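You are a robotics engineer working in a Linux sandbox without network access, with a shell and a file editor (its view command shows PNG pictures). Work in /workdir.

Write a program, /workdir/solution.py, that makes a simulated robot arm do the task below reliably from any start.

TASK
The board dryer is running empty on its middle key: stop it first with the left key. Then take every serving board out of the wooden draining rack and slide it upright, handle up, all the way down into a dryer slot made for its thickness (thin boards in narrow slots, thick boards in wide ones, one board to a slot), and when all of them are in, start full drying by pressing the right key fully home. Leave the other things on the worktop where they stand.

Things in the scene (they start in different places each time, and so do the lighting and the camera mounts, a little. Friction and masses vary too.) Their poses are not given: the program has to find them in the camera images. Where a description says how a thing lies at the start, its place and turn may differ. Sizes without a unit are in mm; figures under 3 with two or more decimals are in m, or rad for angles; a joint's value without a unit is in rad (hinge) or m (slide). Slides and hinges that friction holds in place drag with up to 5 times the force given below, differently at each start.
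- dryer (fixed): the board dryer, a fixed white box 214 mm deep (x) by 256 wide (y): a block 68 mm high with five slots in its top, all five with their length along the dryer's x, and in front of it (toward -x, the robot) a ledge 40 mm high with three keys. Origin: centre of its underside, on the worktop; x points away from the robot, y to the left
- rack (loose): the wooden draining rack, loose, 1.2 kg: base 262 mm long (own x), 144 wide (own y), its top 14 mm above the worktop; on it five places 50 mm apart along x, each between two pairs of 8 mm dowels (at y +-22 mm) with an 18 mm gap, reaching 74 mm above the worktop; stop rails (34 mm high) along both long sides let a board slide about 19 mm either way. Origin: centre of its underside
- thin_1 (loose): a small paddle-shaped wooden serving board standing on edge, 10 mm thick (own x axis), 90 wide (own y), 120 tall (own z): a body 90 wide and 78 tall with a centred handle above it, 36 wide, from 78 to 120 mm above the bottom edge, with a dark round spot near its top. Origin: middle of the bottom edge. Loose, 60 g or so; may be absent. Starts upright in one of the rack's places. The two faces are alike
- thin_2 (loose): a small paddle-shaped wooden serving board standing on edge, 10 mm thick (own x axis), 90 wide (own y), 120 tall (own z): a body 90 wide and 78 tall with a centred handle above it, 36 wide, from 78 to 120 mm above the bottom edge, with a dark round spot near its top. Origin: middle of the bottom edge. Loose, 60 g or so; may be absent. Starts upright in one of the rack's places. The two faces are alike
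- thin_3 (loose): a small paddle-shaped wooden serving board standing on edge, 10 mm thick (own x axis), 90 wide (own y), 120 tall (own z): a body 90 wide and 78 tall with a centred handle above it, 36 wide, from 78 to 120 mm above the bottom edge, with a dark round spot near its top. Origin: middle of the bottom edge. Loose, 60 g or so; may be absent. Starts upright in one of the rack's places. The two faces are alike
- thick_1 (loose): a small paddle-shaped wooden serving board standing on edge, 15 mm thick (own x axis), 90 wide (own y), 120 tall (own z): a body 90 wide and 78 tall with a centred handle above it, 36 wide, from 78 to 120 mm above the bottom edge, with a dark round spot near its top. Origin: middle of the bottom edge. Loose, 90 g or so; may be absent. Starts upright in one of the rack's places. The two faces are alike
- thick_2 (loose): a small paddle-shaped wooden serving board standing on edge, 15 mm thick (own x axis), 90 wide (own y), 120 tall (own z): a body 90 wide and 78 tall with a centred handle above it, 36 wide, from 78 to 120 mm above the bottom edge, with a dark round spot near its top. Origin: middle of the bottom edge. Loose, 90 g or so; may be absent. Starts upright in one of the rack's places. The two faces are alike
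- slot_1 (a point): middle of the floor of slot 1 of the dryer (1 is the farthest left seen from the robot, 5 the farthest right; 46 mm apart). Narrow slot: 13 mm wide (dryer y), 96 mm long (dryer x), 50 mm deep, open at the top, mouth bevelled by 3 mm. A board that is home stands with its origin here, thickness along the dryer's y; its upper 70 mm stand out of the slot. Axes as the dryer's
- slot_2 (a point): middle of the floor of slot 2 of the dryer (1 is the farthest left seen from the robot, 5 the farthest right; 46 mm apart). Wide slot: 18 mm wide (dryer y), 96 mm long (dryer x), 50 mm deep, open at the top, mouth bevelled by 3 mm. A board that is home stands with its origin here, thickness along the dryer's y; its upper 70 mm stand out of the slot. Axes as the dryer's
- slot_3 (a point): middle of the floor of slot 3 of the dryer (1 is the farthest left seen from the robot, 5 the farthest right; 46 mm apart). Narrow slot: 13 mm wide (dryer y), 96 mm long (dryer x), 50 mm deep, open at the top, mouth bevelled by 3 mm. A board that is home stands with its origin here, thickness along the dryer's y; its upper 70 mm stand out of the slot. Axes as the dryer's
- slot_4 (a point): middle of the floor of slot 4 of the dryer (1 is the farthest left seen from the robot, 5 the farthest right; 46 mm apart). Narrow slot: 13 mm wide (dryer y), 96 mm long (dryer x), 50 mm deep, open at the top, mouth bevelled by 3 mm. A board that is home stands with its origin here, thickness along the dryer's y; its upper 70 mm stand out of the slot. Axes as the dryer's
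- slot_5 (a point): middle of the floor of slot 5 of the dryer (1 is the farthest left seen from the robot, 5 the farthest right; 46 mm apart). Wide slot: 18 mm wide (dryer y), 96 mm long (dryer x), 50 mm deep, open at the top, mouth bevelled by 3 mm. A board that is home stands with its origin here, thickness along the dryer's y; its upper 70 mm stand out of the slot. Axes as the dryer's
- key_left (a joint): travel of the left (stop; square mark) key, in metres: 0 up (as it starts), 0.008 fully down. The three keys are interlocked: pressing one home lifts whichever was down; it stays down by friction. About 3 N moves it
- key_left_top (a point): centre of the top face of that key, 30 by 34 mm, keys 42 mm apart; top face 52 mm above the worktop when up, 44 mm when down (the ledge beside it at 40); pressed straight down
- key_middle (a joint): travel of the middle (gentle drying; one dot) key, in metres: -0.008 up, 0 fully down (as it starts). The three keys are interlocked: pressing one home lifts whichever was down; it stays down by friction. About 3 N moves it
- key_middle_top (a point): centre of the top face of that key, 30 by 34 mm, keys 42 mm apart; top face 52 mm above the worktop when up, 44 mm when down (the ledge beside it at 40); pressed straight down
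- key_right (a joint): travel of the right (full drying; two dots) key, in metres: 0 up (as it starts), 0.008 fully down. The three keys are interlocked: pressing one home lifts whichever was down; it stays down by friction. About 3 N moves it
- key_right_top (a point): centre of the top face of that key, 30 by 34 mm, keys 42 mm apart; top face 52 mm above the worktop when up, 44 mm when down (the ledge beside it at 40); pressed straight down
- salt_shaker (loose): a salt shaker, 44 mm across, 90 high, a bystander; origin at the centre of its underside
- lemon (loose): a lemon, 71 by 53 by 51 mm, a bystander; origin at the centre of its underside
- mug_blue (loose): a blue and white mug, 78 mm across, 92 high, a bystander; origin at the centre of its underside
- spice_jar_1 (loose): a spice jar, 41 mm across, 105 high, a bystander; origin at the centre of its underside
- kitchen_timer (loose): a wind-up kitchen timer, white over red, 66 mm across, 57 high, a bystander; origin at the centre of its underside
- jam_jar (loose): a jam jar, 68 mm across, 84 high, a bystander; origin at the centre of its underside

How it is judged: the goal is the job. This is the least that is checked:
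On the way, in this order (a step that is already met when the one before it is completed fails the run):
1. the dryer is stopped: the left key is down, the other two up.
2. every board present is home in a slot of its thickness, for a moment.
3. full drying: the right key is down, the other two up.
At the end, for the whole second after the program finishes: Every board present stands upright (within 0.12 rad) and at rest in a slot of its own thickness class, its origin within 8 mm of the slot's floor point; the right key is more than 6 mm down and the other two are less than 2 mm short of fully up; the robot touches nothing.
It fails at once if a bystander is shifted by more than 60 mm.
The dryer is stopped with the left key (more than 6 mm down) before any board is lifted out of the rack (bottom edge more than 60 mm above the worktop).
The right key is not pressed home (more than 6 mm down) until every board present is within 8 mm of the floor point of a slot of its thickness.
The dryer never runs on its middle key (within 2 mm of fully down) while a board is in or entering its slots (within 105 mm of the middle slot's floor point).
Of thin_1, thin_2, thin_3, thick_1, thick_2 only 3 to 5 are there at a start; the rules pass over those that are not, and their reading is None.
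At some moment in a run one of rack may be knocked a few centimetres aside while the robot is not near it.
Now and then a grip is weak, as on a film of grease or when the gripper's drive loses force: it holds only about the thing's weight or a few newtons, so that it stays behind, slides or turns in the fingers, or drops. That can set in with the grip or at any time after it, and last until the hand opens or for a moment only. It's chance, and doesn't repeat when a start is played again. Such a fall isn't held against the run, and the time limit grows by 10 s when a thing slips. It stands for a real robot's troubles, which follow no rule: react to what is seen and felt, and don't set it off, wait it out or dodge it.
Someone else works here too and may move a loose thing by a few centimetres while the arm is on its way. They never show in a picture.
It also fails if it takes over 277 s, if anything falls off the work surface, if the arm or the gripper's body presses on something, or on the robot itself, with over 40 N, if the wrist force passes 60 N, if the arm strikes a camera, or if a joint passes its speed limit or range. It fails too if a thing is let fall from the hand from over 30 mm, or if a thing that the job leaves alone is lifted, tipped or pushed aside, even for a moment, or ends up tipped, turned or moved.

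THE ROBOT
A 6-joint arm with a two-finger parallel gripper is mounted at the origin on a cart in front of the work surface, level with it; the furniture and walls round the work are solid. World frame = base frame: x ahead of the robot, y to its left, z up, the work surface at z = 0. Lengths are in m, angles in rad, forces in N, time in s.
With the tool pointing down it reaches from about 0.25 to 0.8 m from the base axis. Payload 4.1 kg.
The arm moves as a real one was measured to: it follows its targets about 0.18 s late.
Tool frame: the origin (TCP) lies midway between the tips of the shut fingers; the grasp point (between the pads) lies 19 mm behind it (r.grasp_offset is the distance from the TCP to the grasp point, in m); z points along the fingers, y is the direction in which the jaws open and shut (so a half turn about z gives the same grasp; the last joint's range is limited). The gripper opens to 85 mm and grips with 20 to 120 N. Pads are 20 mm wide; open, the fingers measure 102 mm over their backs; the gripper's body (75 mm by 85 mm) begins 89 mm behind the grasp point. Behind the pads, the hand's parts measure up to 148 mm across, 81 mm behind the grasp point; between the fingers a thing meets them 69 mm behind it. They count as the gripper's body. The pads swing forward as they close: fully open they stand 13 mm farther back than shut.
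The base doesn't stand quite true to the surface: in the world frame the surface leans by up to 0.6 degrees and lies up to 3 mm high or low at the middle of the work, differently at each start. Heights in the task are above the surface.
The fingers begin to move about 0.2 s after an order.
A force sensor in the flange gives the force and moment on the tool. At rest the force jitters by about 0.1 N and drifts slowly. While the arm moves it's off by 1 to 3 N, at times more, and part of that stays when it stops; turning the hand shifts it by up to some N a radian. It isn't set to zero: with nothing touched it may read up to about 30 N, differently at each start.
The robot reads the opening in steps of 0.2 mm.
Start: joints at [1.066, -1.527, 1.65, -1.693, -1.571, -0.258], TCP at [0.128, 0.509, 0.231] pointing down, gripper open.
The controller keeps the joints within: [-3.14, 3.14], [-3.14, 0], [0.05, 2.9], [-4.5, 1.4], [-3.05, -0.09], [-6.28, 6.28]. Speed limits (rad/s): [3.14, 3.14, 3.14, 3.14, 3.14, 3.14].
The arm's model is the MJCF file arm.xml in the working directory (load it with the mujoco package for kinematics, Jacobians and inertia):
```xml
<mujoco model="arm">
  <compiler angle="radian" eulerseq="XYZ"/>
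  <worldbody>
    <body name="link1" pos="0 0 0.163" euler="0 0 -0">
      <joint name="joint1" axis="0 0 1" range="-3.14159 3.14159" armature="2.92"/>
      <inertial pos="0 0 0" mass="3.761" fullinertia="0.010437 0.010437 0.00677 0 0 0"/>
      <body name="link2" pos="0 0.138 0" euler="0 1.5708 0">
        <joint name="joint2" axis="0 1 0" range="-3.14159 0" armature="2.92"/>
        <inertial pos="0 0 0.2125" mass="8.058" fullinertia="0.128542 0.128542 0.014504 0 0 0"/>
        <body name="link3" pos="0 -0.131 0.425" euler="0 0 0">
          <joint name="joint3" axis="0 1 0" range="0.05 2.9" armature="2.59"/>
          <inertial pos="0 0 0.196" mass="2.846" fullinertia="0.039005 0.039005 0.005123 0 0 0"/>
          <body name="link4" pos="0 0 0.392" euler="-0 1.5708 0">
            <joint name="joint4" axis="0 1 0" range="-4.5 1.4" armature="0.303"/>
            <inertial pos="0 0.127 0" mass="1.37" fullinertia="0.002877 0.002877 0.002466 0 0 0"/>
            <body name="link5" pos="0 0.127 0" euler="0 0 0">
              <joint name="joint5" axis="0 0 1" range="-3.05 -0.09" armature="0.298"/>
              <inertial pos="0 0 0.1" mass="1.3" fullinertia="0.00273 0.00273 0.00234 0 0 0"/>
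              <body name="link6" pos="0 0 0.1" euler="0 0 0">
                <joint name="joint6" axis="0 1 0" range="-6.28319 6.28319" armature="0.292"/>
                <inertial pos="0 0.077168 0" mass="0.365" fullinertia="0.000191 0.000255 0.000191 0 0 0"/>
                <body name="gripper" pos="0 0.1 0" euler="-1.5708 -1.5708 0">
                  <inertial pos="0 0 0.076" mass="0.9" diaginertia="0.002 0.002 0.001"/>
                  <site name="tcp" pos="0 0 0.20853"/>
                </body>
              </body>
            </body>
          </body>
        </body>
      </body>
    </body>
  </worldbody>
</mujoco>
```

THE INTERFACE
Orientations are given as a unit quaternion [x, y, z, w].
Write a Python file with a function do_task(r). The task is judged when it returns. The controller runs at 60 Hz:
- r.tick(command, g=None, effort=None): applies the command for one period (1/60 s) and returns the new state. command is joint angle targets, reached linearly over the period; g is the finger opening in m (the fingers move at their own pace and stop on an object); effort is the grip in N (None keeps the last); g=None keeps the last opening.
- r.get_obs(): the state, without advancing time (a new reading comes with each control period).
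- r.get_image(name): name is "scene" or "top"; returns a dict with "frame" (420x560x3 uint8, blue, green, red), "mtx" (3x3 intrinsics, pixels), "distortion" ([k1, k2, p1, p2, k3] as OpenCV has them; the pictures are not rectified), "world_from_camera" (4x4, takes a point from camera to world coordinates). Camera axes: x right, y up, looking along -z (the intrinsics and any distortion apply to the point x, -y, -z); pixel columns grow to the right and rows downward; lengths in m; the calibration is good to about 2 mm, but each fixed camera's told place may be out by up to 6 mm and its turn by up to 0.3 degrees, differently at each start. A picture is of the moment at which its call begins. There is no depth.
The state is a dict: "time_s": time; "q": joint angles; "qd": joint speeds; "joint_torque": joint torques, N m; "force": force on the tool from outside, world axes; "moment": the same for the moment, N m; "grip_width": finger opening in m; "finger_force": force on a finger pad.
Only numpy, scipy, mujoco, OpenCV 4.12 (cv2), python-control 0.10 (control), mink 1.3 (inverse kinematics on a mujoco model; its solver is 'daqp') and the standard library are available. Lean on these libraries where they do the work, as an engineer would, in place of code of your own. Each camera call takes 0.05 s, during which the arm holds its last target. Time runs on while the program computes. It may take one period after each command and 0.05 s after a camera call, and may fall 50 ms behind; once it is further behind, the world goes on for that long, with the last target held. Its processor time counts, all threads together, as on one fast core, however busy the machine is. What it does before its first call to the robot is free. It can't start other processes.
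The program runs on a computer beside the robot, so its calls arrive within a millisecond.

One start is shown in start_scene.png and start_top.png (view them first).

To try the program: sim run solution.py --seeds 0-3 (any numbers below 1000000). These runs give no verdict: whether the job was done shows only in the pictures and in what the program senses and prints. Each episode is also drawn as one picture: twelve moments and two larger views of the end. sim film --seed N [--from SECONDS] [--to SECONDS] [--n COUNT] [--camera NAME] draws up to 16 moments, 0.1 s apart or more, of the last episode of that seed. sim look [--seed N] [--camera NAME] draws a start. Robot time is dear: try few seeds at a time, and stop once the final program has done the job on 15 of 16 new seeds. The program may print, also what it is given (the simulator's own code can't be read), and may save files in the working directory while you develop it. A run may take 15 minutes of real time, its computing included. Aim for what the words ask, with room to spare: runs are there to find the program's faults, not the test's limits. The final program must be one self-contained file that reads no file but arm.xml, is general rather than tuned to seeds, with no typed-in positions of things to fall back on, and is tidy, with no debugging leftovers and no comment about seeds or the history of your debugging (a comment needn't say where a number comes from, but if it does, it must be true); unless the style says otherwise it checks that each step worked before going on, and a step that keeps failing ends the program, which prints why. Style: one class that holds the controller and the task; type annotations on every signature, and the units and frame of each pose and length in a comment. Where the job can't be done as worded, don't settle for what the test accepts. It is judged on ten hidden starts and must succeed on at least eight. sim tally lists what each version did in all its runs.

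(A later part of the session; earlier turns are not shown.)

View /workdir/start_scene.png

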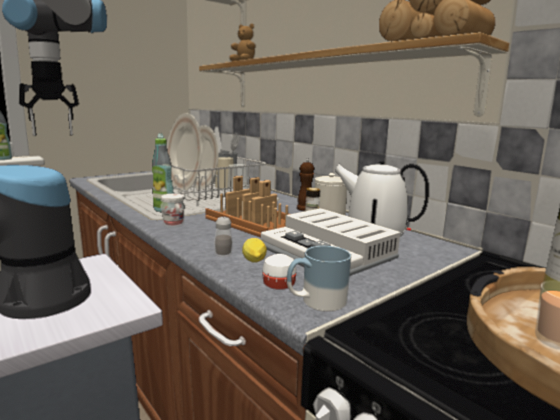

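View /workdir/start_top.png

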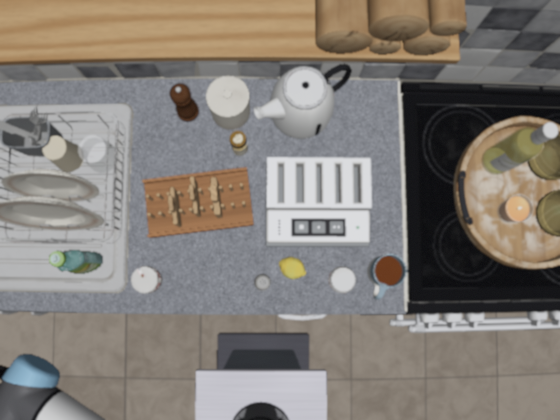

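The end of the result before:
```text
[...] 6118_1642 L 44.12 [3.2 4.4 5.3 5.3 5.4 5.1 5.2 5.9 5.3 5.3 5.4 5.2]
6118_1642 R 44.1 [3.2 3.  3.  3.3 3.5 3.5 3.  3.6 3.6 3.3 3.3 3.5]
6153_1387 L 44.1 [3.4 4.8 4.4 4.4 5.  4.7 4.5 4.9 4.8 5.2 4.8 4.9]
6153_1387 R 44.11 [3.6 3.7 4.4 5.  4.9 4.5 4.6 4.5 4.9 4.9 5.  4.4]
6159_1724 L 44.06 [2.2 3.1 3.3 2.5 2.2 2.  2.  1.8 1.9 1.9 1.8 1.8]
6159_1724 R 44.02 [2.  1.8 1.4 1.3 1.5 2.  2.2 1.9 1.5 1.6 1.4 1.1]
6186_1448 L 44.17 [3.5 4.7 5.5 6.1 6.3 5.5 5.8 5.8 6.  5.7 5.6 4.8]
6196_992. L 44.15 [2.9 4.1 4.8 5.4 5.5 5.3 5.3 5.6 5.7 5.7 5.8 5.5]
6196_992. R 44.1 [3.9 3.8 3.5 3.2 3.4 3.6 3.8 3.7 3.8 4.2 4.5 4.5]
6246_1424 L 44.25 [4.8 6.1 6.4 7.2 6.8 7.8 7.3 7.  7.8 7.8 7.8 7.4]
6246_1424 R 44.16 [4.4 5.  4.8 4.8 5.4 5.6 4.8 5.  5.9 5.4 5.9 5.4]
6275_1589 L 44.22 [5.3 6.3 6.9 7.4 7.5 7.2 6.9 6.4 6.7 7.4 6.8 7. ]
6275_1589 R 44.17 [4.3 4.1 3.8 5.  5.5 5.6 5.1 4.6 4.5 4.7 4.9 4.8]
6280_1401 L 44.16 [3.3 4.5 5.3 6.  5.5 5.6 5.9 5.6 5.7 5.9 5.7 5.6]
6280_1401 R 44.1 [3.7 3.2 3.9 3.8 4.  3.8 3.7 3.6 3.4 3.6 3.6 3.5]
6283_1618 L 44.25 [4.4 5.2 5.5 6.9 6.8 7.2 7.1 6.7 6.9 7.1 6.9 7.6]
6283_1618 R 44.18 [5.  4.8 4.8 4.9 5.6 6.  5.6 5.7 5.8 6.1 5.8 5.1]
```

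```bash
cd /workdir && grep -n "def \|^[A-Z_]* *[:=]" solution.py | head -150; grep -n "def press_key" -A45 solution.py; cat x.py; cat hooks.py
```

```text
28:RATE = 60  # control periods per s
29:JOINT_SPEED = 2.7  # rad/s, the most that is ever commanded
30:UP = np.array([0.0, 0.0, 1.0])
31:HALF_TURN = np.diag([-1.0, -1.0, 1.0, 1.0])  # about z: leaves a board, or the hand, as it was
36:SLOT_Y = (0.092, 0.046, 0.0, -0.046, -0.092)
37:RIB_Y = (0.0705, 0.0215, -0.023, -0.0675)  # middles of the flat strips between the slots
42:SLOT_TAKES = (THIN, THICK, THIN, THIN, THICK)
46:FINGER_HALF_WIDTH = 0.010  # m, along tool x
47:GRIP_HEIGHT = 0.078  # m, of the TCP in the board frame
48:GRIP_FORCE = 60.0  # N
49:FINGER_FLEX = 3.5e-5  # m per N of grip by which the opening reads too small
51:PAD_SWING = 0.013  # m along tool z by which the open pads stand back
52:MAX_SLANT = 1.2  # rad, of the fingers from the vertical when they stand a board on the dryer
53:TOUCH_SPEED = 0.011  # m/s
54:GIVE = 0.0005  # m/s per N at which the hand yields to a sideways load
57:LOOKOUT = np.array([0.29, 0.03, 0.21])  # m, worktop frame: from here the arm hides none of the work
60:WORK_AREA = np.array([[x, y, 0.0] for x in (0.33, 0.78) for y in (-0.38, 0.4)])  # m, worktop frame: corners
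61:TOP_PIXEL = 0.0023  # m on the work that a pixel of the top picture spans, roughly
62:BYSTANDER_HEIGHT = 0.11  # m, at most
63:WRIST_MAX_X = 0.69  # m, worktop frame: keeps the wrist clear of the shelf over the back of the worktop
69:    def __init__(self, robot: Any) -> None:
96:    def yawed(yaw: float) -> Array:
101:    def place(self, pose: Array, points: Any, base: float = 0.0) -> Array:
105:    def on_dryer(self, x: float, y: float, z: float) -> Array:
109:    def slot_pose(self, slot: int) -> Array:
113:    def hand_down(self, jaw_yaw: float | None = None) -> Array:
123:    def tcp(self) -> tuple[Array, Array]:
130:    def tool_pose(self) -> Array:
136:    def force(self) -> Array:
140:    def step(self, opening: float | None = None, effort: float | None = None) -> None:
148:    def hold(self, seconds: float) -> Array:
156:    def move(self, goal: Array, turn: Array | None = None, speed: float = 0.3,
175:    def travel(self, goal: Array, turn: Array, height: float = HOVER_Z) -> None:
185:    def push(self, direction: Array, distance: float, zero: Array, limit: float = 4.0,
210:    def touch(self, direction: Array, distance: float, what: str) -> Array:
217:    def set_fingers(self, opening: float, effort: float = GRIP_FORCE) -> None:
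227:    def gripped(self) -> float:
231:    def holding(self) -> bool:
235:    def firm(self) -> bool:
241:    def picture(self, name: str) -> Picture:
253:    def project(picture: Picture, points: Array) -> Array:
260:    def sample(self, picture: Picture, layer: Array, points: Array) -> Array:
265:    def rectify(self, picture: Picture, layer: Array, centre: Array, yaw: float,
275:    def search(self, picture: Picture, layer: Array, pattern: list[Patch], centre: Array,
298:    def spread(pattern: list[Patch], spacing: float) -> tuple[Array, Array]:
309:    def refine(self, picture: Picture, layer: Array, pattern: list[Patch], pose: Array,
319:    def find_dryer(self, picture: Picture) -> Array:
353:    def find_rack(self, picture: Picture) -> Array:
359:        def outline(band: float) -> list[Patch]:
373:    def board_layers(self, picture: Picture, reference: Picture) -> tuple[Array, Array]:
387:    def board_pattern(thickness: float) -> list[Patch]:
400:    def find_standing(self, picture: Picture, layers: tuple[Array, Array], centre: Array,
425:    def rack_moved(self, before: Picture) -> bool:
433:    def box(self, pose: Array, x: float, y: float, size_x: float, size_y: float, low: float, high: float) -> Array:
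438:    def dryer_boxes(self) -> list[Array]:
445:    def rack_boxes(self) -> list[Array]:
450:    def board_boxes(self, standing: list[Standing]) -> list[Array]:
456:    def pale_boxes(self, standing: list[Standing]) -> list[Array]:
462:    def covered(self, picture: Picture, boxes: list[Array], margin: int) -> Array:
469:    def height_map(self, top: Picture, pale: Array, standing: list[Standing]) -> Array:
490:    def pale_patches(pale: Array, area: float) -> Array:
497:    def above(heights: Array, points: Array) -> Array:
503:    def shadow_map(heights: Array, picture: Picture) -> Array:
515:    def board_surface(thickness: float) -> tuple[Array, Array]:
534:    def agreement(self, view: View, poses: Array, surface: tuple[Array, Array], shadow: Array | None = None) -> Array:
549:    def view(picture: Picture, evidence: Array) -> View:
554:    def chroma(picture: Picture) -> Array:
560:    def changed(picture: Picture, before: Picture) -> Array:
564:    def scene_pale(self, scene: Picture) -> Array:
568:    def full_pose(self, pose: Array, base: float) -> Array:
574:    def learn_scene(self, scene: Picture, standing: list[Standing]) -> None:
595:    def find_stray(self, top: Picture, scene: Picture, pale: Array, standing: list[Standing],
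616:    def fit_resting(self, views: tuple[View, View], pixel: Array, heights: Array, shadow: Array) -> tuple[Array, float]:
625:        def to_poses(guess: Array) -> Array:
633:        def cost(guess: Array) -> Array:
649:    def fit_held(self, expected: Array, top_before: Picture, scene_before: Picture,
662:        def to_poses(guess: Array) -> Array:
669:        def cost(guess: Array) -> Array:
677:    def hand_points(self, opening: float) -> Array:
686:    def hand_fits(self, tool: Array, hand: Array, obstacles: Array) -> bool:
692:    def plan_pickup(self, pose: Array, obstacles: Array, to_stand: bool) -> tuple[Array, float] | None:
725:    def upright_rest(self, grip: Array) -> Array:
731:    def flat_rest(self, grip: Array, opening: float, obstacles: Array) -> Array | None:
757:    def calibrate(self) -> None:
803:    def press_key(self, y: float, name: str, height: float) -> None:
818:    def look(self) -> tuple[Picture, Picture]:
830:    def grasp(self, pose: Array, base: float, scene: Picture) -> float | None:
852:    def centre_jaws(self, zero: Array) -> None:
862:    def lift(self) -> bool:
874:    def lower(self, base: float) -> float | None:
889:    def seated(self, slot: int) -> bool:
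896:    def carry(self, spot: Array, base: float) -> float | None:
905:    def stow(self, slot: int) -> bool:
921:    def pick_up(self, tool: Array, opening: float, scene: Picture) -> Array | None:
948:    def set_down(self, height: float, opening: float) -> None:
958:    def rescue(self, pose: Array, heights: Array, top: Picture, scene: Picture, standing: list[Standing]) -> bool:
991:    def transfer(self, board: Standing, scene: Picture) -> None:
1003:    def take_stock(self, top: Picture, scene: Picture, layers: tuple[Array, Array]) -> list[Standing]:
1005:        def in_rack(pose: Array) -> bool:
1028:    def work_on_boards(self) -> bool:
1055:    def run(self) -> None:
1073:def do_task(r: Any) -> None:
803:    def press_key(self, y: float, name: str, height: float) -> None:
804-        """Press the key at y (m, dryer frame) down to its stop, coming over at height (m, worktop frame)."""
805-        self.step(0.0, GRIP_FORCE)
806-        self.travel(self.on_dryer(KEY_X, y, KEY_UP + 0.004), self.hand_down(), height)
807-        for limit in (28.0, 40.0):  # N
808-            zero = self.hold(0.45)
809-            contact = self.push(-UP, self.target[2] - KEY_DOWN + 0.0001, zero, limit, 0.006)
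810-            if contact is None:
811-                self.hold(0.4)
812-            reached = self.tcp()[0][2] if contact is None else contact[2]
813-            self.move(self.on_dryer(KEY_X, y, KEY_UP + 0.004))
814-            if reached < KEY_DOWN + 0.0007:
815-                return
816-        raise RuntimeError(f"the {name} key does not go down")
817-
818-    def look(self) -> tuple[Picture, Picture]:
819-        """Top and scene pictures from the lookout, taken while the rack is at rest; updates the rack's pose."""
820-        self.travel(LOOKOUT, self.hand_down(), LOOKOUT[2])
821-        self.hold(0.2)
822-        for _ in range(5):
823-            scene, top = self.picture("scene"), self.picture("top")
824-            self.rack = self.find_rack(top)
825-            if not self.rack_moved(scene):
826-                return top, scene
827-            self.hold(0.5)
828-        raise RuntimeError("the rack does not come to rest")
829-
830-    def grasp(self, pose: Array, base: float, scene: Picture) -> float | None:
831-        """Grip the handle of the board at a plan pose and height (m); returns its thickness (m) or None."""
832-        self.step(APPROACH_OPENING, GRIP_FORCE)
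833-        self.travel(np.r_[pose[:2], base + BOARD_TOP + 0.006], self.hand_down(pose[2]), LOOKOUT[2])
834-        zero = self.hold(0.35)
835-        if self.rack_moved(scene):
836-            print("The rack was moved; looking again.")
837-            return None
838-        if (self.push(-UP, 0.014, zero, 5.0, 0.016) is None
839-                and self.push(-UP, self.target[2] - base - GRIP_HEIGHT, zero, 7.0, 0.04) is None):
840-            zero = self.hold(0.4)
841-            self.set_fingers(0.0)
842-            for thickness in (THIN, THICK):
843-                if abs(self.gripped() - thickness) < 0.002:
844-                    self.centre_jaws(zero)
845-                    self.thickness = thickness
846-                    return thickness
847-            self.set_fingers(APPROACH_OPENING)
848-        print("No handle where one was seen; looking again.")
def meas(s,w):
    o=[]
    for yy in (.042,0,-.042):
        s.travel(s.on_dryer(KEY_X,yy,.054),s.hand_down(),.058); c=s.push(-UP,.012,s.hold(.5),1.8,.006); o.append(None if c is None else round(float(c[2]*1e3),1))
    print(round(s.obs['time_s']),w,o)
def hard(s,y):
    s.travel(s.on_dryer(KEY_X,y,.054),s.hand_down(),.058); z=s.hold(.5); L=[]
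    for i in range(400):
        f=(s.force()-z)[2]; s.target=s.target-UP*np.clip((22-f)*.0003,-.006,.006 if s.target[2]>.0445 else .002)/60; s.step()
        if i%12==0: L.append((round(float(s.tcp()[0][2]*1e3),1),round(float(f))))
        if f>18: s.n=getattr(s,'n',0)+1
        if getattr(s,'n',0)>45: break
    s.n=0; print(L); s.move(s.on_dryer(KEY_X,y,.056))
def run(s):
    s.calibrate(); s.press_key(KEY_LEFT_Y,'left',.08); meas(s,'left'); s.move(s.target+.015*UP); s.hold(8); meas(s,'later')
    s.press_key(KEY_RIGHT_Y,'right',.06); meas(s,'right'); hard(s,KEY_RIGHT_Y); meas(s,'hard right'); s.move(s.target+.015*UP)
Dev.run=run

import pickle as _pk, time as _tm, traceback as _tb
class Dev(BoardDryerTask):
    log=None
    def step(s,*a,**k):
        super().step(*a,**k); o=s.obs
        if s.log is None: s.log=[]; s.ims=[]
        s.log.append(np.r_[o['time_s'],s.target,s.tcp()[0],o['force'],o['moment'],o['grip_width'],o['finger_force']])
    def picture(s,n):
        p=super().picture(n); s.ims.append((s.obs['time_s'],n,dict(p,frame=p['frame'].astype(np.uint8)),s.tcp(),s.obs['grip_width'])); return p
    def note(s,*a):
        if a[0]!='cand': print(f"{s.obs['time_s']:.1f}",*[fmt(x) for x in a])
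def fmt(x):
    if isinstance(x,np.ndarray): return str((x*1e3).round(1).tolist()) if x.size<8 else 'A'
    if isinstance(x,(list,tuple)): return '('+' '.join(fmt(y) for y in x)+')'
    if isinstance(x,dict): return 'D'
    if isinstance(x,float): return f'{x:.4f}'
    return str(x)
def wrap(n):
    f=getattr(BoardDryerTask,n)
    def g(s,*a,**k):
        r=f(s,*a,**k)
        if n in TRUE_ONLY and not r: return r
        print(f"{s.obs['time_s']:.1f} {n}",fmt(a),'->',fmt(r)); return r
    setattr(Dev,n,g)
TRUE_ONLY=('rack_moved',)
for n in 'lift seated grasp insert press_key rack_moved fetch lower lay_pose board_in_hand press_home'.split():
    if hasattr(BoardDryerTask,n): wrap(n)
def do_task(r):
    t=Dev(r)
    try: t.run()
    except RuntimeError as e: print('Stopped:',e)
    except Exception: print(_tb.format_exc())
    finally: save(t)
def save(t):
    tag=f'{t.dryer[0]*1e4:.0f}_{-t.dryer[1]*1e4:.0f}'
    print('tag',tag,'dryer',fmt(t.dryer),'shift',fmt(list(t.camera_shift.values())),'tilt',fmt(t.worktop[:3,2]),fmt(t.worktop[:3,3]),t.filled)
    l=np.array(t.log); w=l[:,13]+3.5e-5*l[:,14]; k=np.nonzero((l[1:,14]<40)&(l[:-1,14]>=40))[0]
    for i in k:
        seg=l[i:i+240]; ww=w[i:i+240]
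        if ww[:12].max()<w[i]+.002 and w[i]>.005: print('  WEAK t',round(l[i,0],2),'z',round(l[i,6]*1e3),'ff',seg[:60:4,14].round().astype(int).tolist(),'lost after',(seg[ww<.005,0][:1]-l[i,0]).round(2))
    _pk.dump(dict(log=np.array(t.log),ims=t.ims,dryer=t.dryer,worktop=t.worktop,shift=t.camera_shift,white=t.white),open(f'data/r{tag}.pkl','wb'))
```

```bash
cd /workdir && sed -n 1,240p solution.py; sed -n 755,1090p solution.py
```

```text
"""Stop the board dryer, move every serving board from the rack into it, start full drying.

Units: m, rad, N, s. Frames:
  world    the robot's base frame.
  worktop  the world frame, lifted and tilted so that z = 0 is the work surface (found by touch).
  dryer    origin on the worktop below the middle slot's centre, x along the slots, y to the left.
  rack     origin at the centre of its underside, x along its length.
  board    origin at the middle of its bottom edge, x through its thickness, z up the handle.
  tool     origin at the TCP, z along the fingers, y along the jaws' travel.
A "plan pose" is (x, y, yaw) in the worktop frame; a "full pose" is a 4x4 worktop-from-board transform.
"""
from typing import Any, Callable, Iterable

import cv2
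import mink
import mujoco
import numpy as np
from scipy.ndimage import gaussian_filter1d, map_coordinates
from scipy.optimize import differential_evolution, least_squares, minimize
from scipy.spatial.transform import Rotation

Array = np.ndarray
Picture = dict[str, Any]  # as get_image gives it, plus "pose": worktop from camera, 4x4
Patch = tuple[float, float, float, float, float, float]  # x, y, size x, size y, z (m, own frame), weight
Standing = tuple[Array, float]  # an upright board: plan pose, height of its bottom edge (m, worktop frame)
View = tuple[Picture, Array]  # a picture and its undistorted evidence: 1 board, -1 no board, 0 unknown

RATE = 60  # control periods per s
JOINT_SPEED = 2.7  # rad/s, the most that is ever commanded
UP = np.array([0.0, 0.0, 1.0])
HALF_TURN = np.diag([-1.0, -1.0, 1.0, 1.0])  # about z: leaves a board, or the hand, as it was

# Dryer (m, dryer frame).
BLOCK_TOP, LEDGE_TOP, SLOT_FLOOR = 0.068, 0.040, 0.018
BLOCK_HALF_X, BLOCK_HALF_Y, LEDGE_FRONT = 0.061, 0.126, -0.139
SLOT_Y = (0.092, 0.046, 0.0, -0.046, -0.092)
RIB_Y = (0.0705, 0.0215, -0.023, -0.0675)  # middles of the flat strips between the slots
KEY_X, KEY_LEFT_Y, KEY_RIGHT_Y, KEY_UP, KEY_DOWN = -0.105, 0.042, -0.042, 0.052, 0.044
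# Boards (m, board frame) and the thickness that each slot takes.
THIN, THICK = 0.010, 0.015
BOARD_WIDTH, HANDLE_WIDTH, SHOULDER, BOARD_TOP = 0.090, 0.036, 0.078, 0.120
SLOT_TAKES = (THIN, THICK, THIN, THIN, THICK)
# Rack (m, rack frame).
RACK_LENGTH, RACK_WIDTH, RACK_FLOOR = 0.262, 0.144, 0.014
# Hand.
FINGER_HALF_WIDTH = 0.010  # m, along tool x
GRIP_HEIGHT = 0.078  # m, of the TCP in the board frame
GRIP_FORCE = 60.0  # N
FINGER_FLEX = 3.5e-5  # m per N of grip by which the opening reads too small
APPROACH_OPENING, MAX_OPENING = 0.036, 0.085  # m
PAD_SWING = 0.013  # m along tool z by which the open pads stand back
MAX_SLANT = 1.2  # rad, of the fingers from the vertical when they stand a board on the dryer
TOUCH_SPEED = 0.011  # m/s
GIVE = 0.0005  # m/s per N at which the hand yields to a sideways load
# TCP heights (m, worktop frame): hand empty, carrying a board, turning a board over.
HOVER_Z, CARRY_Z, TURNING_Z = 0.165, 0.255, 0.28
LOOKOUT = np.array([0.29, 0.03, 0.21])  # m, worktop frame: from here the arm hides none of the work
# Height maps cover the work in square cells: corner (m, worktop frame), cell (m), columns (x) and rows (y).
MAP_CORNER, MAP_CELL, MAP_SIZE = np.array([0.15, -0.5]), 0.002, (401, 501)
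WORK_AREA = np.array([[x, y, 0.0] for x in (0.33, 0.78) for y in (-0.38, 0.4)])  # m, worktop frame: corners
TOP_PIXEL = 0.0023  # m on the work that a pixel of the top picture spans, roughly
BYSTANDER_HEIGHT = 0.11  # m, at most
WRIST_MAX_X = 0.69  # m, worktop frame: keeps the wrist clear of the shelf over the back of the worktop


class BoardDryerTask:
    """The arm's controller, the vision and the task."""

    def __init__(self, robot: Any) -> None:
        self.model = mujoco.MjModel.from_xml_path("arm.xml")
        self.data = mujoco.MjData(self.model)
        self.ik = mink.Configuration(self.model)
        self.ik_task = mink.FrameTask("tcp", "site", position_cost=1.0, orientation_cost=0.3)
        self.ik_limits = [mink.ConfigurationLimit(self.model),
                          mink.VelocityLimit(self.model, {f"joint{i}": JOINT_SPEED for i in range(1, 7)})]
        self.robot = robot
        self.obs = robot.get_obs()
        self.ik.update(self.obs["q"])
        self.worktop = np.eye(4)  # world from worktop (m)
        self.camera_shift = {"top": np.zeros(3), "scene": np.zeros(3)}  # m, worktop frame: corrections
        self.target, self.turn = self.tcp()  # commanded TCP position (m) and axes, worktop frame
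        self.dryer = np.zeros(3)  # plan pose
        self.rack = np.zeros(3)  # plan pose
        self.filled: set[int] = set()  # slots that hold a board
        self.total = 0  # boards seen at the start
        self.doubted: Array | None = None  # plan pose at which the last grasp found no handle
        self.thickness = (THIN + THICK) / 2  # m, of the board gripped last
        self.white = np.ones(3, np.float32)  # tint of the light in the top picture
        self.scene_wood = np.zeros(2)  # chroma of the boards in the scene picture
        self.first_top: Picture = {}  # the first look's pictures, with the boards blanked out
        self.first_scene: Picture = {}

    # ------------------------------------------------------------------ geometry

    @staticmethod
    def yawed(yaw: float) -> Array:
        """Rotation matrix of a turn about z by yaw (rad)."""
        c, s = np.cos(yaw), np.sin(yaw)
        return np.array([[c, -s, 0.0], [s, c, 0.0], [0.0, 0.0, 1.0]])

    def place(self, pose: Array, points: Any, base: float = 0.0) -> Array:
        """Points (m) of a thing at a plan pose, its origin at height base, in the worktop frame."""
        return np.asarray(points) @ self.yawed(pose[2]).T + [pose[0], pose[1], base]

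    def on_dryer(self, x: float, y: float, z: float) -> Array:
        """A point of the dryer frame in the worktop frame (m)."""
        return self.place(self.dryer, [x, y, z])

    def slot_pose(self, slot: int) -> Array:
        """Plan pose of a board that is home in a slot."""
        return np.r_[self.on_dryer(0.0, SLOT_Y[slot], 0.0)[:2], self.dryer[2] + np.pi / 2]

    def hand_down(self, jaw_yaw: float | None = None) -> Array:
        """Tool axes (worktop frame) pointing down, jaws along jaw_yaw (rad) or across the slots."""
        yaw = self.dryer[2] - np.pi / 2
        if jaw_yaw is not None:
            yaw += (jaw_yaw - yaw + np.pi / 2) % np.pi - np.pi / 2
        jaw = self.yawed(yaw)[:, 0]
        return np.column_stack([np.cross(jaw, -UP), jaw, -UP])

    # ------------------------------------------------------------------ controller

    def tcp(self) -> tuple[Array, Array]:
        """Measured TCP position (m) and tool axes, worktop frame."""
        self.data.qpos[:] = self.obs["q"]
        mujoco.mj_kinematics(self.model, self.data)
        site, axes = self.data.site("tcp"), self.worktop[:3, :3]
        return axes.T @ (site.xpos - self.worktop[:3, 3]), axes.T @ site.xmat.reshape(3, 3)

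    def tool_pose(self) -> Array:
        """The commanded tool pose (4x4, worktop from tool)."""
        pose = np.eye(4)
        pose[:3, :3], pose[:3, 3] = self.turn, self.target
        return pose

    def force(self) -> Array:
        """Wrist force reading (N, worktop axes), with the sensor's offset still in it."""
        return self.worktop[:3, :3].T @ self.obs["force"]

    def step(self, opening: float | None = None, effort: float | None = None) -> None:
        """Send the commanded pose, and an opening (m) and grip (N) if given, for one period."""
        self.ik_task.set_target(mink.SE3.from_matrix(self.worktop @ self.tool_pose()))
        for _ in range(2):
            speed = mink.solve_ik(self.ik, [self.ik_task], 0.5 / RATE, "daqp", 1e-6, limits=self.ik_limits)
            self.ik.integrate_inplace(speed, 0.5 / RATE)
        self.obs = self.robot.tick(self.ik.q, opening, effort)

    def hold(self, seconds: float) -> Array:
        """Stand still; returns the force reading (N, worktop axes) at the end of the wait."""
        readings = []
        for _ in range(round(seconds * RATE)):
            self.step()
            readings.append(self.force())
        return np.mean(readings[-6:], axis=0)

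    def move(self, goal: Array, turn: Array | None = None, speed: float = 0.3,
             keep_on: Callable[[], bool] | None = None) -> bool:
        """Minimum-jerk line to a TCP position (m) and axes, worktop frame, at a mean speed (m/s).

        Returns False if it was broken off because keep_on no longer held.
        """
        start, start_turn = self.target, self.turn
        spin = Rotation.from_matrix((start_turn if turn is None else turn) @ start_turn.T).as_rotvec()
        length = np.linalg.norm(goal - start)
        count = round(RATE * max(length / speed, np.sqrt(3.9 * length), 1.15 * np.linalg.norm(spin), 0.1))
        for u in np.arange(1, count + 1) / count:
            share = u**3 * (10 - 15 * u + 6 * u * u)
            self.target = start + share * (goal - start)
            self.turn = Rotation.from_rotvec(share * spin).as_matrix() @ start_turn
            self.step()
            if keep_on is not None and not keep_on():
                return False
        return True

    def travel(self, goal: Array, turn: Array, height: float = HOVER_Z) -> None:
        """Go up, across at no less than height (m), and down to a TCP pose (worktop frame)."""
        if self.target[2] < height - 1e-4:
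            self.move(np.r_[self.target[:2], height])
            self.hold(0.1)
        self.move(np.r_[goal[:2], max(height, goal[2])], turn)
        if goal[2] < height:
            self.hold(0.15)
            self.move(goal)

    def push(self, direction: Array, distance: float, zero: Array, limit: float = 4.0,
             speed: float = TOUCH_SPEED, loaded: bool = False) -> Array | None:
        """Advance by distance (m) along direction (worktop frame) until opposed by limit (N).

        zero is the force reading (N) with nothing touched, speed is in m/s. A loaded hand yields
        sideways, and stops if it loses its board.
        Returns the TCP position at the contact (m, worktop frame), or None if there was none.
        """
        count = max(1, round(distance / speed * RATE))
        for _ in range(count):
            load = self.force() - zero
            if -load @ direction > limit:
                contact = self.tcp()[0]
                self.target = contact - 0.0005 * direction
                self.hold(0.1)
                return contact
            if loaded:
                if not self.holding():
                    break
                side = load - (load @ direction) * direction
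                self.target = self.target + GIVE * np.clip(side - np.clip(side, -2, 2), -10, 10) / RATE
            self.target = self.target + direction * distance / count
            self.step()
        return None

    def touch(self, direction: Array, distance: float, what: str) -> Array:
        """TCP position (m, worktop frame) at which something is met within distance (m)."""
        contact = self.push(direction, distance, self.hold(0.45))
        if contact is None:
            raise RuntimeError(f"could not feel {what}")
        return contact

    def set_fingers(self, opening: float, effort: float = GRIP_FORCE) -> None:
        """Order an opening (m) and grip (N), and wait until the fingers have stopped."""
        self.step(opening, effort)
        self.hold(0.3)
        for _ in range(15):
            before = self.obs["grip_width"]
            self.hold(0.1)
            if abs(self.obs["grip_width"] - before) < 0.0003:
                return

    def gripped(self) -> float:
        """Size (m) of what is between the fingers."""
        return self.obs["grip_width"] + FINGER_FLEX * self.obs["finger_force"]

    def holding(self) -> bool:
        """Whether a board still keeps the fingers apart."""
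        return self.gripped() > THIN / 2

    def firm(self) -> bool:
        """Whether a board is held with a fair share of the ordered force."""
        return self.holding() and self.obs["finger_force"] > GRIP_FORCE / 4

    # ------------------------------------------------------------------ vision

    # ------------------------------------------------------------------ task

    def calibrate(self) -> None:
        """Feel the dryer with the shut fingers to fix the worktop frame, the dryer and the top camera."""
        self.step(0.0, GRIP_FORCE)
        self.move(np.r_[LOOKOUT[:2], self.target[2]], speed=0.4)
        self.hold(0.3)
        seen = self.picture("top")
        self.dryer = self.find_dryer(seen)
        ahead, left, _ = self.yawed(self.dryer[2]).T
        ledge, sides, fronts = [], [], []  # TCP at the contacts (m, world frame)
        for side in (1, -1):
            self.travel(self.on_dryer(KEY_X, side * 0.088, 0.051), self.hand_down(), HOVER_Z if side > 0 else 0.075)
            ledge.append(self.touch(-UP, 0.02, "the dryer's ledge"))
            self.move(ledge[-1] + 0.004 * UP)
            sides.append(self.touch(-side * left, 0.04, "the side of a key"))
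            self.move(sides[-1] + 0.02 * side * left)
            self.move(self.target + 0.011 * UP + 0.015 * ahead)
            fronts.append(self.touch(ahead, 0.04, "the front of the dryer's block"))
            self.move(fronts[-1] - 0.01 * ahead)
        across = fronts[0] - fronts[1]
        yaw = np.arctan2(-across[0], across[1])
        ahead, left, _ = self.yawed(yaw).T
        centre = (ahead * (ahead @ np.mean(fronts, axis=0) + FINGER_HALF_WIDTH + BLOCK_HALF_X)
                  + left * (left @ np.mean(sides, axis=0)))
        felt = np.array([centre[0], centre[1], yaw])
        if np.any(abs(felt - self.dryer) > [0.02, 0.02, 0.03]):
            raise RuntimeError("the dryer is not felt where it is seen")
        self.dryer = felt
        top = np.mean(ledge, axis=0)[2] - LEDGE_TOP + BLOCK_TOP
        self.travel(self.on_dryer(0.035, -0.023, top + 0.005), self.hand_down(), top + 0.015)
        block = self.touch(-UP, 0.012, "the top of the dryer's block")
        self.move(block + 0.015 * UP)

        ground = np.array([ledge[0] - LEDGE_TOP * UP, ledge[1] - LEDGE_TOP * UP, block - BLOCK_TOP * UP])
        normal = np.cross(ground[1] - ground[0], ground[2] - ground[0])
        tilt = Rotation.align_vectors([normal / np.linalg.norm(normal)], [UP])[0].as_matrix()
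        pivot = centre + 0.05 * UP  # m, worktop frame: keeps its x and y in the world frame
        height = normal @ (ground[0] - centre) / normal[2]
        self.worktop[:3, :3], self.worktop[:3, 3] = tilt, pivot + height * UP - tilt @ pivot
        self.target, self.turn = tilt.T @ (self.target - self.worktop[:3, 3]), tilt.T @ self.turn
        seen["pose"] = np.linalg.inv(self.worktop) @ seen["world_from_camera"]
        self.camera_shift["top"][:2] = (self.dryer - self.find_dryer(seen))[:2]
        seen["pose"][:3, 3] += self.camera_shift["top"]
        ribs = np.array([self.on_dryer(x, y, BLOCK_TOP) for x in (-0.03, 0.0, 0.03) for y in RIB_Y])
        white = np.array([np.median(self.sample(seen, channel, ribs)) for channel in cv2.split(seen["frame"])])
        self.white = (white / white.mean()).astype(np.float32)

    def press_key(self, y: float, name: str, height: float) -> None:
        """Press the key at y (m, dryer frame) down to its stop, coming over at height (m, worktop frame)."""
        self.step(0.0, GRIP_FORCE)
        self.travel(self.on_dryer(KEY_X, y, KEY_UP + 0.004), self.hand_down(), height)
        for limit in (28.0, 40.0):  # N
            zero = self.hold(0.45)
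            contact = self.push(-UP, self.target[2] - KEY_DOWN + 0.0001, zero, limit, 0.006)
            if contact is None:
                self.hold(0.4)
            reached = self.tcp()[0][2] if contact is None else contact[2]
            self.move(self.on_dryer(KEY_X, y, KEY_UP + 0.004))
            if reached < KEY_DOWN + 0.0007:
                return
        raise RuntimeError(f"the {name} key does not go down")

    def look(self) -> tuple[Picture, Picture]:
        """Top and scene pictures from the lookout, taken while the rack is at rest; updates the rack's pose."""
        self.travel(LOOKOUT, self.hand_down(), LOOKOUT[2])
        self.hold(0.2)
        for _ in range(5):
            scene, top = self.picture("scene"), self.picture("top")
            self.rack = self.find_rack(top)
            if not self.rack_moved(scene):
                return top, scene
            self.hold(0.5)
        raise RuntimeError("the rack does not come to rest")

    def grasp(self, pose: Array, base: float, scene: Picture) -> float | None:
        """Grip the handle of the board at a plan pose and height (m); returns its thickness (m) or None."""
        self.step(APPROACH_OPENING, GRIP_FORCE)
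        self.travel(np.r_[pose[:2], base + BOARD_TOP + 0.006], self.hand_down(pose[2]), LOOKOUT[2])
        zero = self.hold(0.35)
        if self.rack_moved(scene):
            print("The rack was moved; looking again.")
            return None
        if (self.push(-UP, 0.014, zero, 5.0, 0.016) is None
                and self.push(-UP, self.target[2] - base - GRIP_HEIGHT, zero, 7.0, 0.04) is None):
            zero = self.hold(0.4)
            self.set_fingers(0.0)
            for thickness in (THIN, THICK):
                if abs(self.gripped() - thickness) < 0.002:
                    self.centre_jaws(zero)
                    self.thickness = thickness
                    return thickness
            self.set_fingers(APPROACH_OPENING)
        print("No handle where one was seen; looking again.")
        self.doubted = pose
        return None

    def centre_jaws(self, zero: Array) -> None:
        """Yield along the jaws until the gripped board no longer presses sideways."""
        jaw = self.turn[:, 1]
        for _ in range(RATE):
            load = (self.force() - zero) @ jaw
            if abs(load) < 1.5:
                return
            self.target = self.target + jaw * GIVE * np.clip(load, -10, 10) / RATE
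            self.step()

    def lift(self) -> bool:
        """Draw the gripped board straight up; if the grip gives way at the outset, put it back and let go."""
        start = self.target
        if self.move(np.r_[start[:2], CARRY_Z], speed=0.13,
                     keep_on=lambda: self.firm() or (self.holding() and self.tcp()[0][2] > start[2] + 0.04)):
            return True
        print("The grip gave way while lifting.")
        self.target = self.tcp()[0]
        self.push(-UP, self.target[2] - start[2], self.hold(0.3), 6.0, 0.025, loaded=True)
        self.set_fingers(APPROACH_OPENING)
        return False

    def lower(self, base: float) -> float | None:
        """Lower the board until it stands on something, expected at height base (m).

        Returns how much higher (m) than expected the hand then is, or None if it felt nothing.
        """
        zero = self.hold(0.3)
        # Heights (m) of the bottom edge, and speeds (m/s) down to them: slow where a contact is likely.
        for level, speed in ((BLOCK_TOP + 0.004, 0.03), (BLOCK_TOP - 0.006, 0.014), (base + 0.003, 0.025),
                             (base - 0.005, 0.014)):
            if level >= base - 0.005:
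                contact = self.push(-UP, self.target[2] - GRIP_HEIGHT - level, zero, 8.0, speed, loaded=True)
                if contact is not None:
                    return contact[2] - GRIP_HEIGHT - base
        return None

    def seated(self, slot: int) -> bool:
        """Feel with the shut fingers whether a handle's top is as high as that of a board home in the slot."""
        self.travel(self.on_dryer(0.0, SLOT_Y[slot], BLOCK_TOP + BOARD_TOP + 0.008), self.hand_down(), 0.2)
        self.set_fingers(0.0)
        contact = self.push(-UP, 0.065, self.hold(0.1), 5.0, 0.014)
        return contact is not None and abs(contact[2] - SLOT_FLOOR - BOARD_TOP) < 0.003

    def carry(self, spot: Array, base: float) -> float | None:
        """Carry the lifted board over a spot (m, worktop frame) of the dryer and lower it; returns as lower does."""
        if not self.move(np.r_[spot[:2], CARRY_Z], self.hand_down(), keep_on=self.holding):
            return None
        self.hold(0.1)
        # From here a board that has slid down to the fingertips still clears the dryer.
        self.move(np.r_[spot[:2], BLOCK_TOP + BOARD_TOP + 0.004])
        return self.lower(base)

    def stow(self, slot: int) -> bool:
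        """Take the lifted board to the floor of a slot and let go; returns whether it is home."""
        spot = self.slot_pose(slot)
        excess = self.carry(spot, SLOT_FLOOR)
        if excess is not None and excess > BOARD_TOP - GRIP_HEIGHT + 0.002:
            print("The board missed the slot's mouth; standing it on the dryer to grip it afresh.")
            self.move(np.r_[self.target[:2], CARRY_Z])
            self.carry(self.upright_rest(np.eye(4))[:3, 3], BLOCK_TOP)
            self.set_fingers(APPROACH_OPENING)
            return False
        self.set_fingers(self.thickness + 0.014)
        if excess is not None and abs(excess) < 0.002:
            return True
        print("The board slipped in the fingers on its way.")
        return np.linalg.norm(self.target[:2] - spot[:2]) < 0.01 and self.seated(slot)

    def pick_up(self, tool: Array, opening: float, scene: Picture) -> Array | None:
        """Grip a fallen board at a tool pose (4x4, worktop frame), coming with an opening (m), and raise it.

        Returns the tool pose at which the fingers shut, or None if they hold nothing.
        """
        along, high = tool[:3, 2], np.r_[min(tool[0, 3], WRIST_MAX_X - 0.07), tool[1, 3], TURNING_Z]
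        level = Rotation.align_vectors([-UP], [along])[0].as_matrix() @ tool[:3, :3]
        poised = tool[:3, 3] - 0.025 * along
        self.step(opening, GRIP_FORCE)
        self.move(high, level)
        self.move(np.r_[poised[:2], max(poised[2], 0.16)], tool[:3, :3])
        zero = self.hold(0.4)
        if not self.rack_moved(scene) and self.push(-UP, self.target[2] - poised[2], zero, 6.0, 0.035) is None:
            zero = self.hold(0.3)
            contact = self.push(along, 0.025, zero, 4.0, 0.014)
            if contact is not None:
                self.move(contact - 0.003 * along)
            self.hold(0.3)
            self.set_fingers(0.0, 1.5 * GRIP_FORCE)
        gripped_at = self.tool_pose()
        if not self.firm() or self.push(UP, 0.04, zero, 15.0, 0.04) is not None:
            self.set_fingers(opening)
        self.move(np.r_[self.target[:2], max(self.target[2], 0.18)])
        self.move(high, level)
        self.move(np.r_[self.on_dryer(-0.03, 0.0, 0.0)[:2], TURNING_Z], self.hand_down())
        return gripped_at if self.holding() and self.obs["finger_force"] > 0 else None

    def set_down(self, height: float, opening: float) -> None:
        """Lower the held board, about height (m) above its rest, until it touches; open (m) and withdraw."""
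        self.move(self.target - (height - 0.02) * UP, speed=0.1)
        self.push(-UP, 0.035, self.hold(0.4), 3.0)
        self.hold(0.3)
        self.set_fingers(min(opening + 0.006, MAX_OPENING))
        self.move(self.target - 0.04 * self.turn[:, 2] + 0.01 * UP, speed=0.1)
        self.move(np.r_[self.target[:2], TURNING_Z])
        self.move(self.target, self.hand_down())

    def rescue(self, pose: Array, heights: Array, top: Picture, scene: Picture, standing: list[Standing]) -> bool:
        """Stand the board at a full pose on the dryer, or first lay it where that can be done.

        Returns False if no way is found to try it.
        """
        obstacles = cv2.dilate(heights, np.ones((3, 3)))
        plan = self.plan_pickup(pose, obstacles, True)
        stand = plan is not None
        plan = plan or self.plan_pickup(pose, obstacles, False)
        rest = plan and (self.upright_rest(plan[0]) if stand else self.flat_rest(*plan, obstacles))
        if rest is None:
            print("A board lies where the hand cannot get at it.")
            return False
        print("Standing a board on the dryer." if stand else "Laying a board where it can be stood up.")
        grip, opening = plan
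        usual = self.hand_down()[:, 1] + [0.5, 0.0, 0.0]  # jaw direction that keeps the last joint mid-range
        grip = max((grip, grip @ HALF_TURN), key=lambda g: (rest @ g)[:3, 1] @ usual)
        gripped_at = self.pick_up(pose @ grip, opening, scene)
        if gripped_at is None:
            return True
        hover = rest.copy()
        hover[2, 3] = 0.15 if stand else 0.2  # m, worktop frame: above the boards that are home
        tool = hover @ np.linalg.inv(pose) @ gripped_at
        self.move(np.r_[tool[:2, 3], TURNING_Z], tool[:3, :3])
        self.move(tool[:3, 3])
        for _ in range(2 if stand else 0):
            self.hold(0.5)
            tool = hover @ np.linalg.inv(self.fit_held(hover, top, scene, standing)) @ self.tool_pose()
            self.move(tool[:3, 3], tool[:3, :3])
        if self.holding():
            self.set_down(hover[2, 3] - rest[2, 3], opening)
        return True

    def transfer(self, board: Standing, scene: Picture) -> None:
        """One try at taking an upright board to a free slot of its thickness."""
        thickness = self.grasp(*board, scene)
        if thickness is None:
            return
        free = [slot for slot, takes in enumerate(SLOT_TAKES) if takes == thickness and slot not in self.filled]
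        if not free:
            self.set_fingers(APPROACH_OPENING)
            raise RuntimeError("no free slot takes this board")
        if self.lift() and self.stow(free[-1]):
            self.filled.add(free[-1])

    def take_stock(self, top: Picture, scene: Picture, layers: tuple[Array, Array]) -> list[Standing]:
        """The boards that stand in the rack, and at the first look also beside it; checks those that are home."""
        def in_rack(pose: Array) -> bool:
            """Whether a plan pose lies on the rack's base."""
            x, y, _ = self.yawed(self.rack[2]).T @ (pose - self.rack)
            return abs(x) < RACK_LENGTH / 2 and abs(y) < RACK_WIDTH / 2

        poses = self.find_standing(top, layers, np.r_[self.rack[:2], RACK_FLOOR], 0.14)
        standing = [(pose, RACK_FLOOR) for pose in poses if in_rack(pose)]
        if not self.total:
            poses = self.find_standing(top, layers, np.r_[self.rack[:2], 0.0], 0.24)
            standing += [(pose, 0.0) for pose in poses if not in_rack(pose)]
            if not standing:
                raise RuntimeError("no board is to be seen")
            self.total = len(standing)
            self.learn_scene(scene, standing)
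            boxes = self.board_boxes(standing)
            self.first_top = dict(top, frame=top["frame"] * ~self.covered(top, boxes + self.rack_boxes(), 1)[..., None])
            self.first_scene = dict(scene, frame=scene["frame"] * ~self.covered(scene, boxes, 1)[..., None])
        handle = self.spread([(0.0, 0.0, 0.02, 0.03, SLOT_FLOOR + BOARD_TOP, 1.0)], 0.002)[0]
        self.filled = {slot for slot in self.filled
                       if self.sample(top, layers[1], self.place(self.slot_pose(slot), handle)).mean() > 0.15}
        doubted, self.doubted = self.doubted, None
        return [board for board in standing if doubted is None or np.linalg.norm((board[0] - doubted)[:2]) > 0.008]

    def work_on_boards(self) -> bool:
        """Look, and make one try at the next board, a fallen one first; returns whether all were home."""
        top, scene = self.look()
        layers = self.board_layers(top, top)
        standing = self.take_stock(top, scene, layers)
        board = min(standing, key=lambda b: np.linalg.norm(b[0][:2] - self.dryer[:2]), default=None)
        if board is None or len(standing) + len(self.filled) < self.total:
            heights = self.height_map(top, layers[1], standing)
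            stray = self.find_stray(top, scene, layers[1], standing, heights)
            if stray is not None:
                footing = stray[:3, 3] + np.outer(np.linspace(-0.03, 0.03, 13), stray[:3, 1])
                base = float(np.median(footing[:, 2] - self.above(heights, footing[None])))
                upright = stray[2, 2] > 0.99 and abs(stray[2, 3] - base) < 0.006
                found = self.find_standing(top, layers, np.r_[stray[:2, 3], base], 0.012) if upright else []
                if found:
                    board = (found[0], base)
                elif self.rescue(stray, heights, top, scene, standing):
                    return False
        if board is None:
            return len(self.filled) >= self.total
        if board[0][0] < WRIST_MAX_X:
            self.transfer(board, scene)
        else:  # too near the shelf for an upright hand
            others = [other for other in standing if other is not board]
            self.rescue(self.full_pose(*board), self.height_map(top, layers[1], others), top, scene, others)
        return False

    def run(self) -> None:
        """Do the whole job; raises RuntimeError if a step keeps failing."""
        self.calibrate()
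        self.press_key(KEY_LEFT_Y, "left", BLOCK_TOP + 0.012)
        tries = 0
        while True:
            home = len(self.filled)
            if self.work_on_boards():
                break
            tries = 0 if len(self.filled) > home else tries + 1
            if tries == 7:
                raise RuntimeError(f"{home} of {self.total} boards are home, and {tries} tries got no other in")
        self.press_key(KEY_RIGHT_Y, "right", HOVER_Z)
        self.move(np.r_[self.target[:2], HOVER_Z])
        self.hold(0.4)
        print(f"Done: {len(self.filled)} boards are home and the right key is down.")


def do_task(r: Any) -> None:
    """Entry point."""
    try:
        BoardDryerTask(r).run()
    except RuntimeError as error:
        print(f"Stopped: {error}")
```

```bash
cd /workdir && python - <<'E'
s=open('solution.py').read()
a=s.index('    def press_key('); b=s.index('    def look(')
s=s[:a]+'''    def press_key(self, y: float, name: str, height: float) -> None:
        """Press the key at y (m, dryer frame) against its stop, coming over at height (m, worktop frame)."""
        self.step(0.0, GRIP_FORCE)
        self.travel(self.on_dryer(KEY_X, y, KEY_UP + 0.004), self.hand_down(), height)
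        for _ in range(2):
            zero = self.hold(0.45)
            self.push(-UP, self.target[2] - KEY_DOWN - 0.0005, zero, KEY_FORCE, 0.006)
            # The interlock is springy: a held press lets it lift the other keys fully.
            for _ in range(4 * RATE):
                lack = KEY_FORCE - (self.force() - zero)[2]
                self.target = self.target - UP * np.clip(0.0002 * lack, -0.006, 0.002) / RATE
                self.target[2] = max(self.target[2], KEY_DOWN - 0.003)
                self.step()
            reached = self.tcp()[0][2]
            self.move(self.on_dryer(KEY_X, y, KEY_UP + 0.004), speed=0.015)
            if abs(reached - KEY_DOWN) < 0.001:
                return
        raise RuntimeError(f"the {name} key does not come to its stop")

'''+s[b:]
s=s.replace("# Boards (m, board frame)","KEY_FORCE = 22.0  # N with which a key is held against its stop\n# Boards (m, board frame)")
open('solution.py','w').write(s)
E
cat > x.py <<'E'
def meas(s,w,ys):
    o=[]
    for yy in ys:
        s.travel(s.on_dryer(KEY_X,yy,.054),s.hand_down(),.058); c=s.push(-UP,.012,s.hold(.5),1.2,.004); o.append((yy,None if c is None else round(float(c[2]*1e3),1)))
    print(round(s.obs['time_s']),w,o)
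def pk(s,*a):
    n=len(s.log); s.press_key(*a); l=np.array(s.log[n:])[-330::20]; print([(round(float(r[6]*1e3),1),round(float(r[9]-l[-1,9]))) for r in l])
def run(s):
    s.calibrate(); pk(s,KEY_LEFT_Y,'left',.08); s.hold(3); meas(s,'left',(0,.042)); s.move(s.target+.015*UP)
    pk(s,KEY_RIGHT_Y,'right',.06); s.hold(3); meas(s,'right',(-.042,.042,0)); s.move(s.target+.015*UP)
Dev.run=run
E
cat solution.py hooks.py x.py > dev.py; sim run dev.py --seeds 22; sim run dev.py --seeds 1
```

```text
seed 22: ran (64.83 s, 0.59 s of it while the program computed)
  peaks (forces smoothed over 0.04 s; joint_speed as a share of its limit): {'wrist_N': 25.47, 'joint_speed': 0.69}
  printed:
    33.6 press_key (0.0420 left 0.0800) -> None
    [(49.6, 9), (47.6, 9), (45.6, 9), (44.4, 9), (43.9, 16), (43.9, 24), (43.9, 24), (43.9, 24), (43.9, 24), (43.9, 24), (43.9, 24), (43.9, 23), (43.9, 24), (43.9, 24), (43.9, 24), (44.7, 1), (52.2, 0)]
    43 left [(0, 50.6), (0.042, 44.2)]
    51.8 press_key (-0.0420 right 0.0600) -> None
    [(49.4, 5), (47.4, 5), (45.4, 5), (44.3, 5), (43.9, 13), (43.8, 21), (43.8, 22), (43.8, 22), (43.8, 22), (43.8, 22), (43.8, 22), (43.8, 22), (43.8, 22), (43.8, 22), (43.8, 22), (44.8, 0), (52.3, 0)]
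    63 right [(-0.042, 45.1), (0.042, 52.0), (0, 50.6)]
    tag 6030_1678 dryer [603.0, -167.8, 46.7] shift ([0.3, 4.5, 0.0] [0.0, 0.0, 0.0]) tilt [2.0, 3.5, 1000.0] [-0.1, -0.2, -0.3] set()
seed 22 drawn, picture: /workdir/pics/film_39_22.png
1 run
seed 1: ran (64.72 s, 0.67 s of it while the program computed)
  peaks (forces smoothed over 0.04 s; joint_speed as a share of its limit): {'wrist_N': 26.02, 'joint_speed': 0.69}; upsets: ['rack knocked at 39.3 s']
  printed:
    33.7 press_key (0.0420 left 0.0800) -> None
    [(49.6, 8), (47.6, 8), (45.6, 7), (44.4, 8), (43.9, 15), (43.9, 23), (43.8, 23), (43.8, 23), (43.8, 23), (43.9, 23), (43.9, 23), (43.8, 23), (43.8, 23), (43.9, 23), (43.9, 23), (44.7, 1), (52.2, 0)]
    43 left [(0, 50.5), (0.042, 44.5)]
    51.6 press_key (-0.0420 right 0.0600) -> None
    [(49.4, 4), (47.4, 5), (45.4, 5), (44.3, 5), (43.9, 12), (43.8, 21), (43.8, 22), (43.8, 22), (43.8, 21), (43.8, 21), (43.8, 21), (43.8, 22), (43.8, 21), (43.8, 22), (43.8, 21), (44.8, 1), (52.3, 0)]
    63 right [(-0.042, 45.2), (0.042, 52.0), (0, 50.5)]
    tag 6102_1269 dryer [610.2, -126.9, 135.2] shift ([3.0, -7.1, 0.0] [0.0, 0.0, 0.0]) tilt [6.4, 1.6, 1000.0] [-0.3, -0.1, 3.2] set()
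seed 1 drawn, picture: /workdir/pics/film_40_1.png
1 run
```

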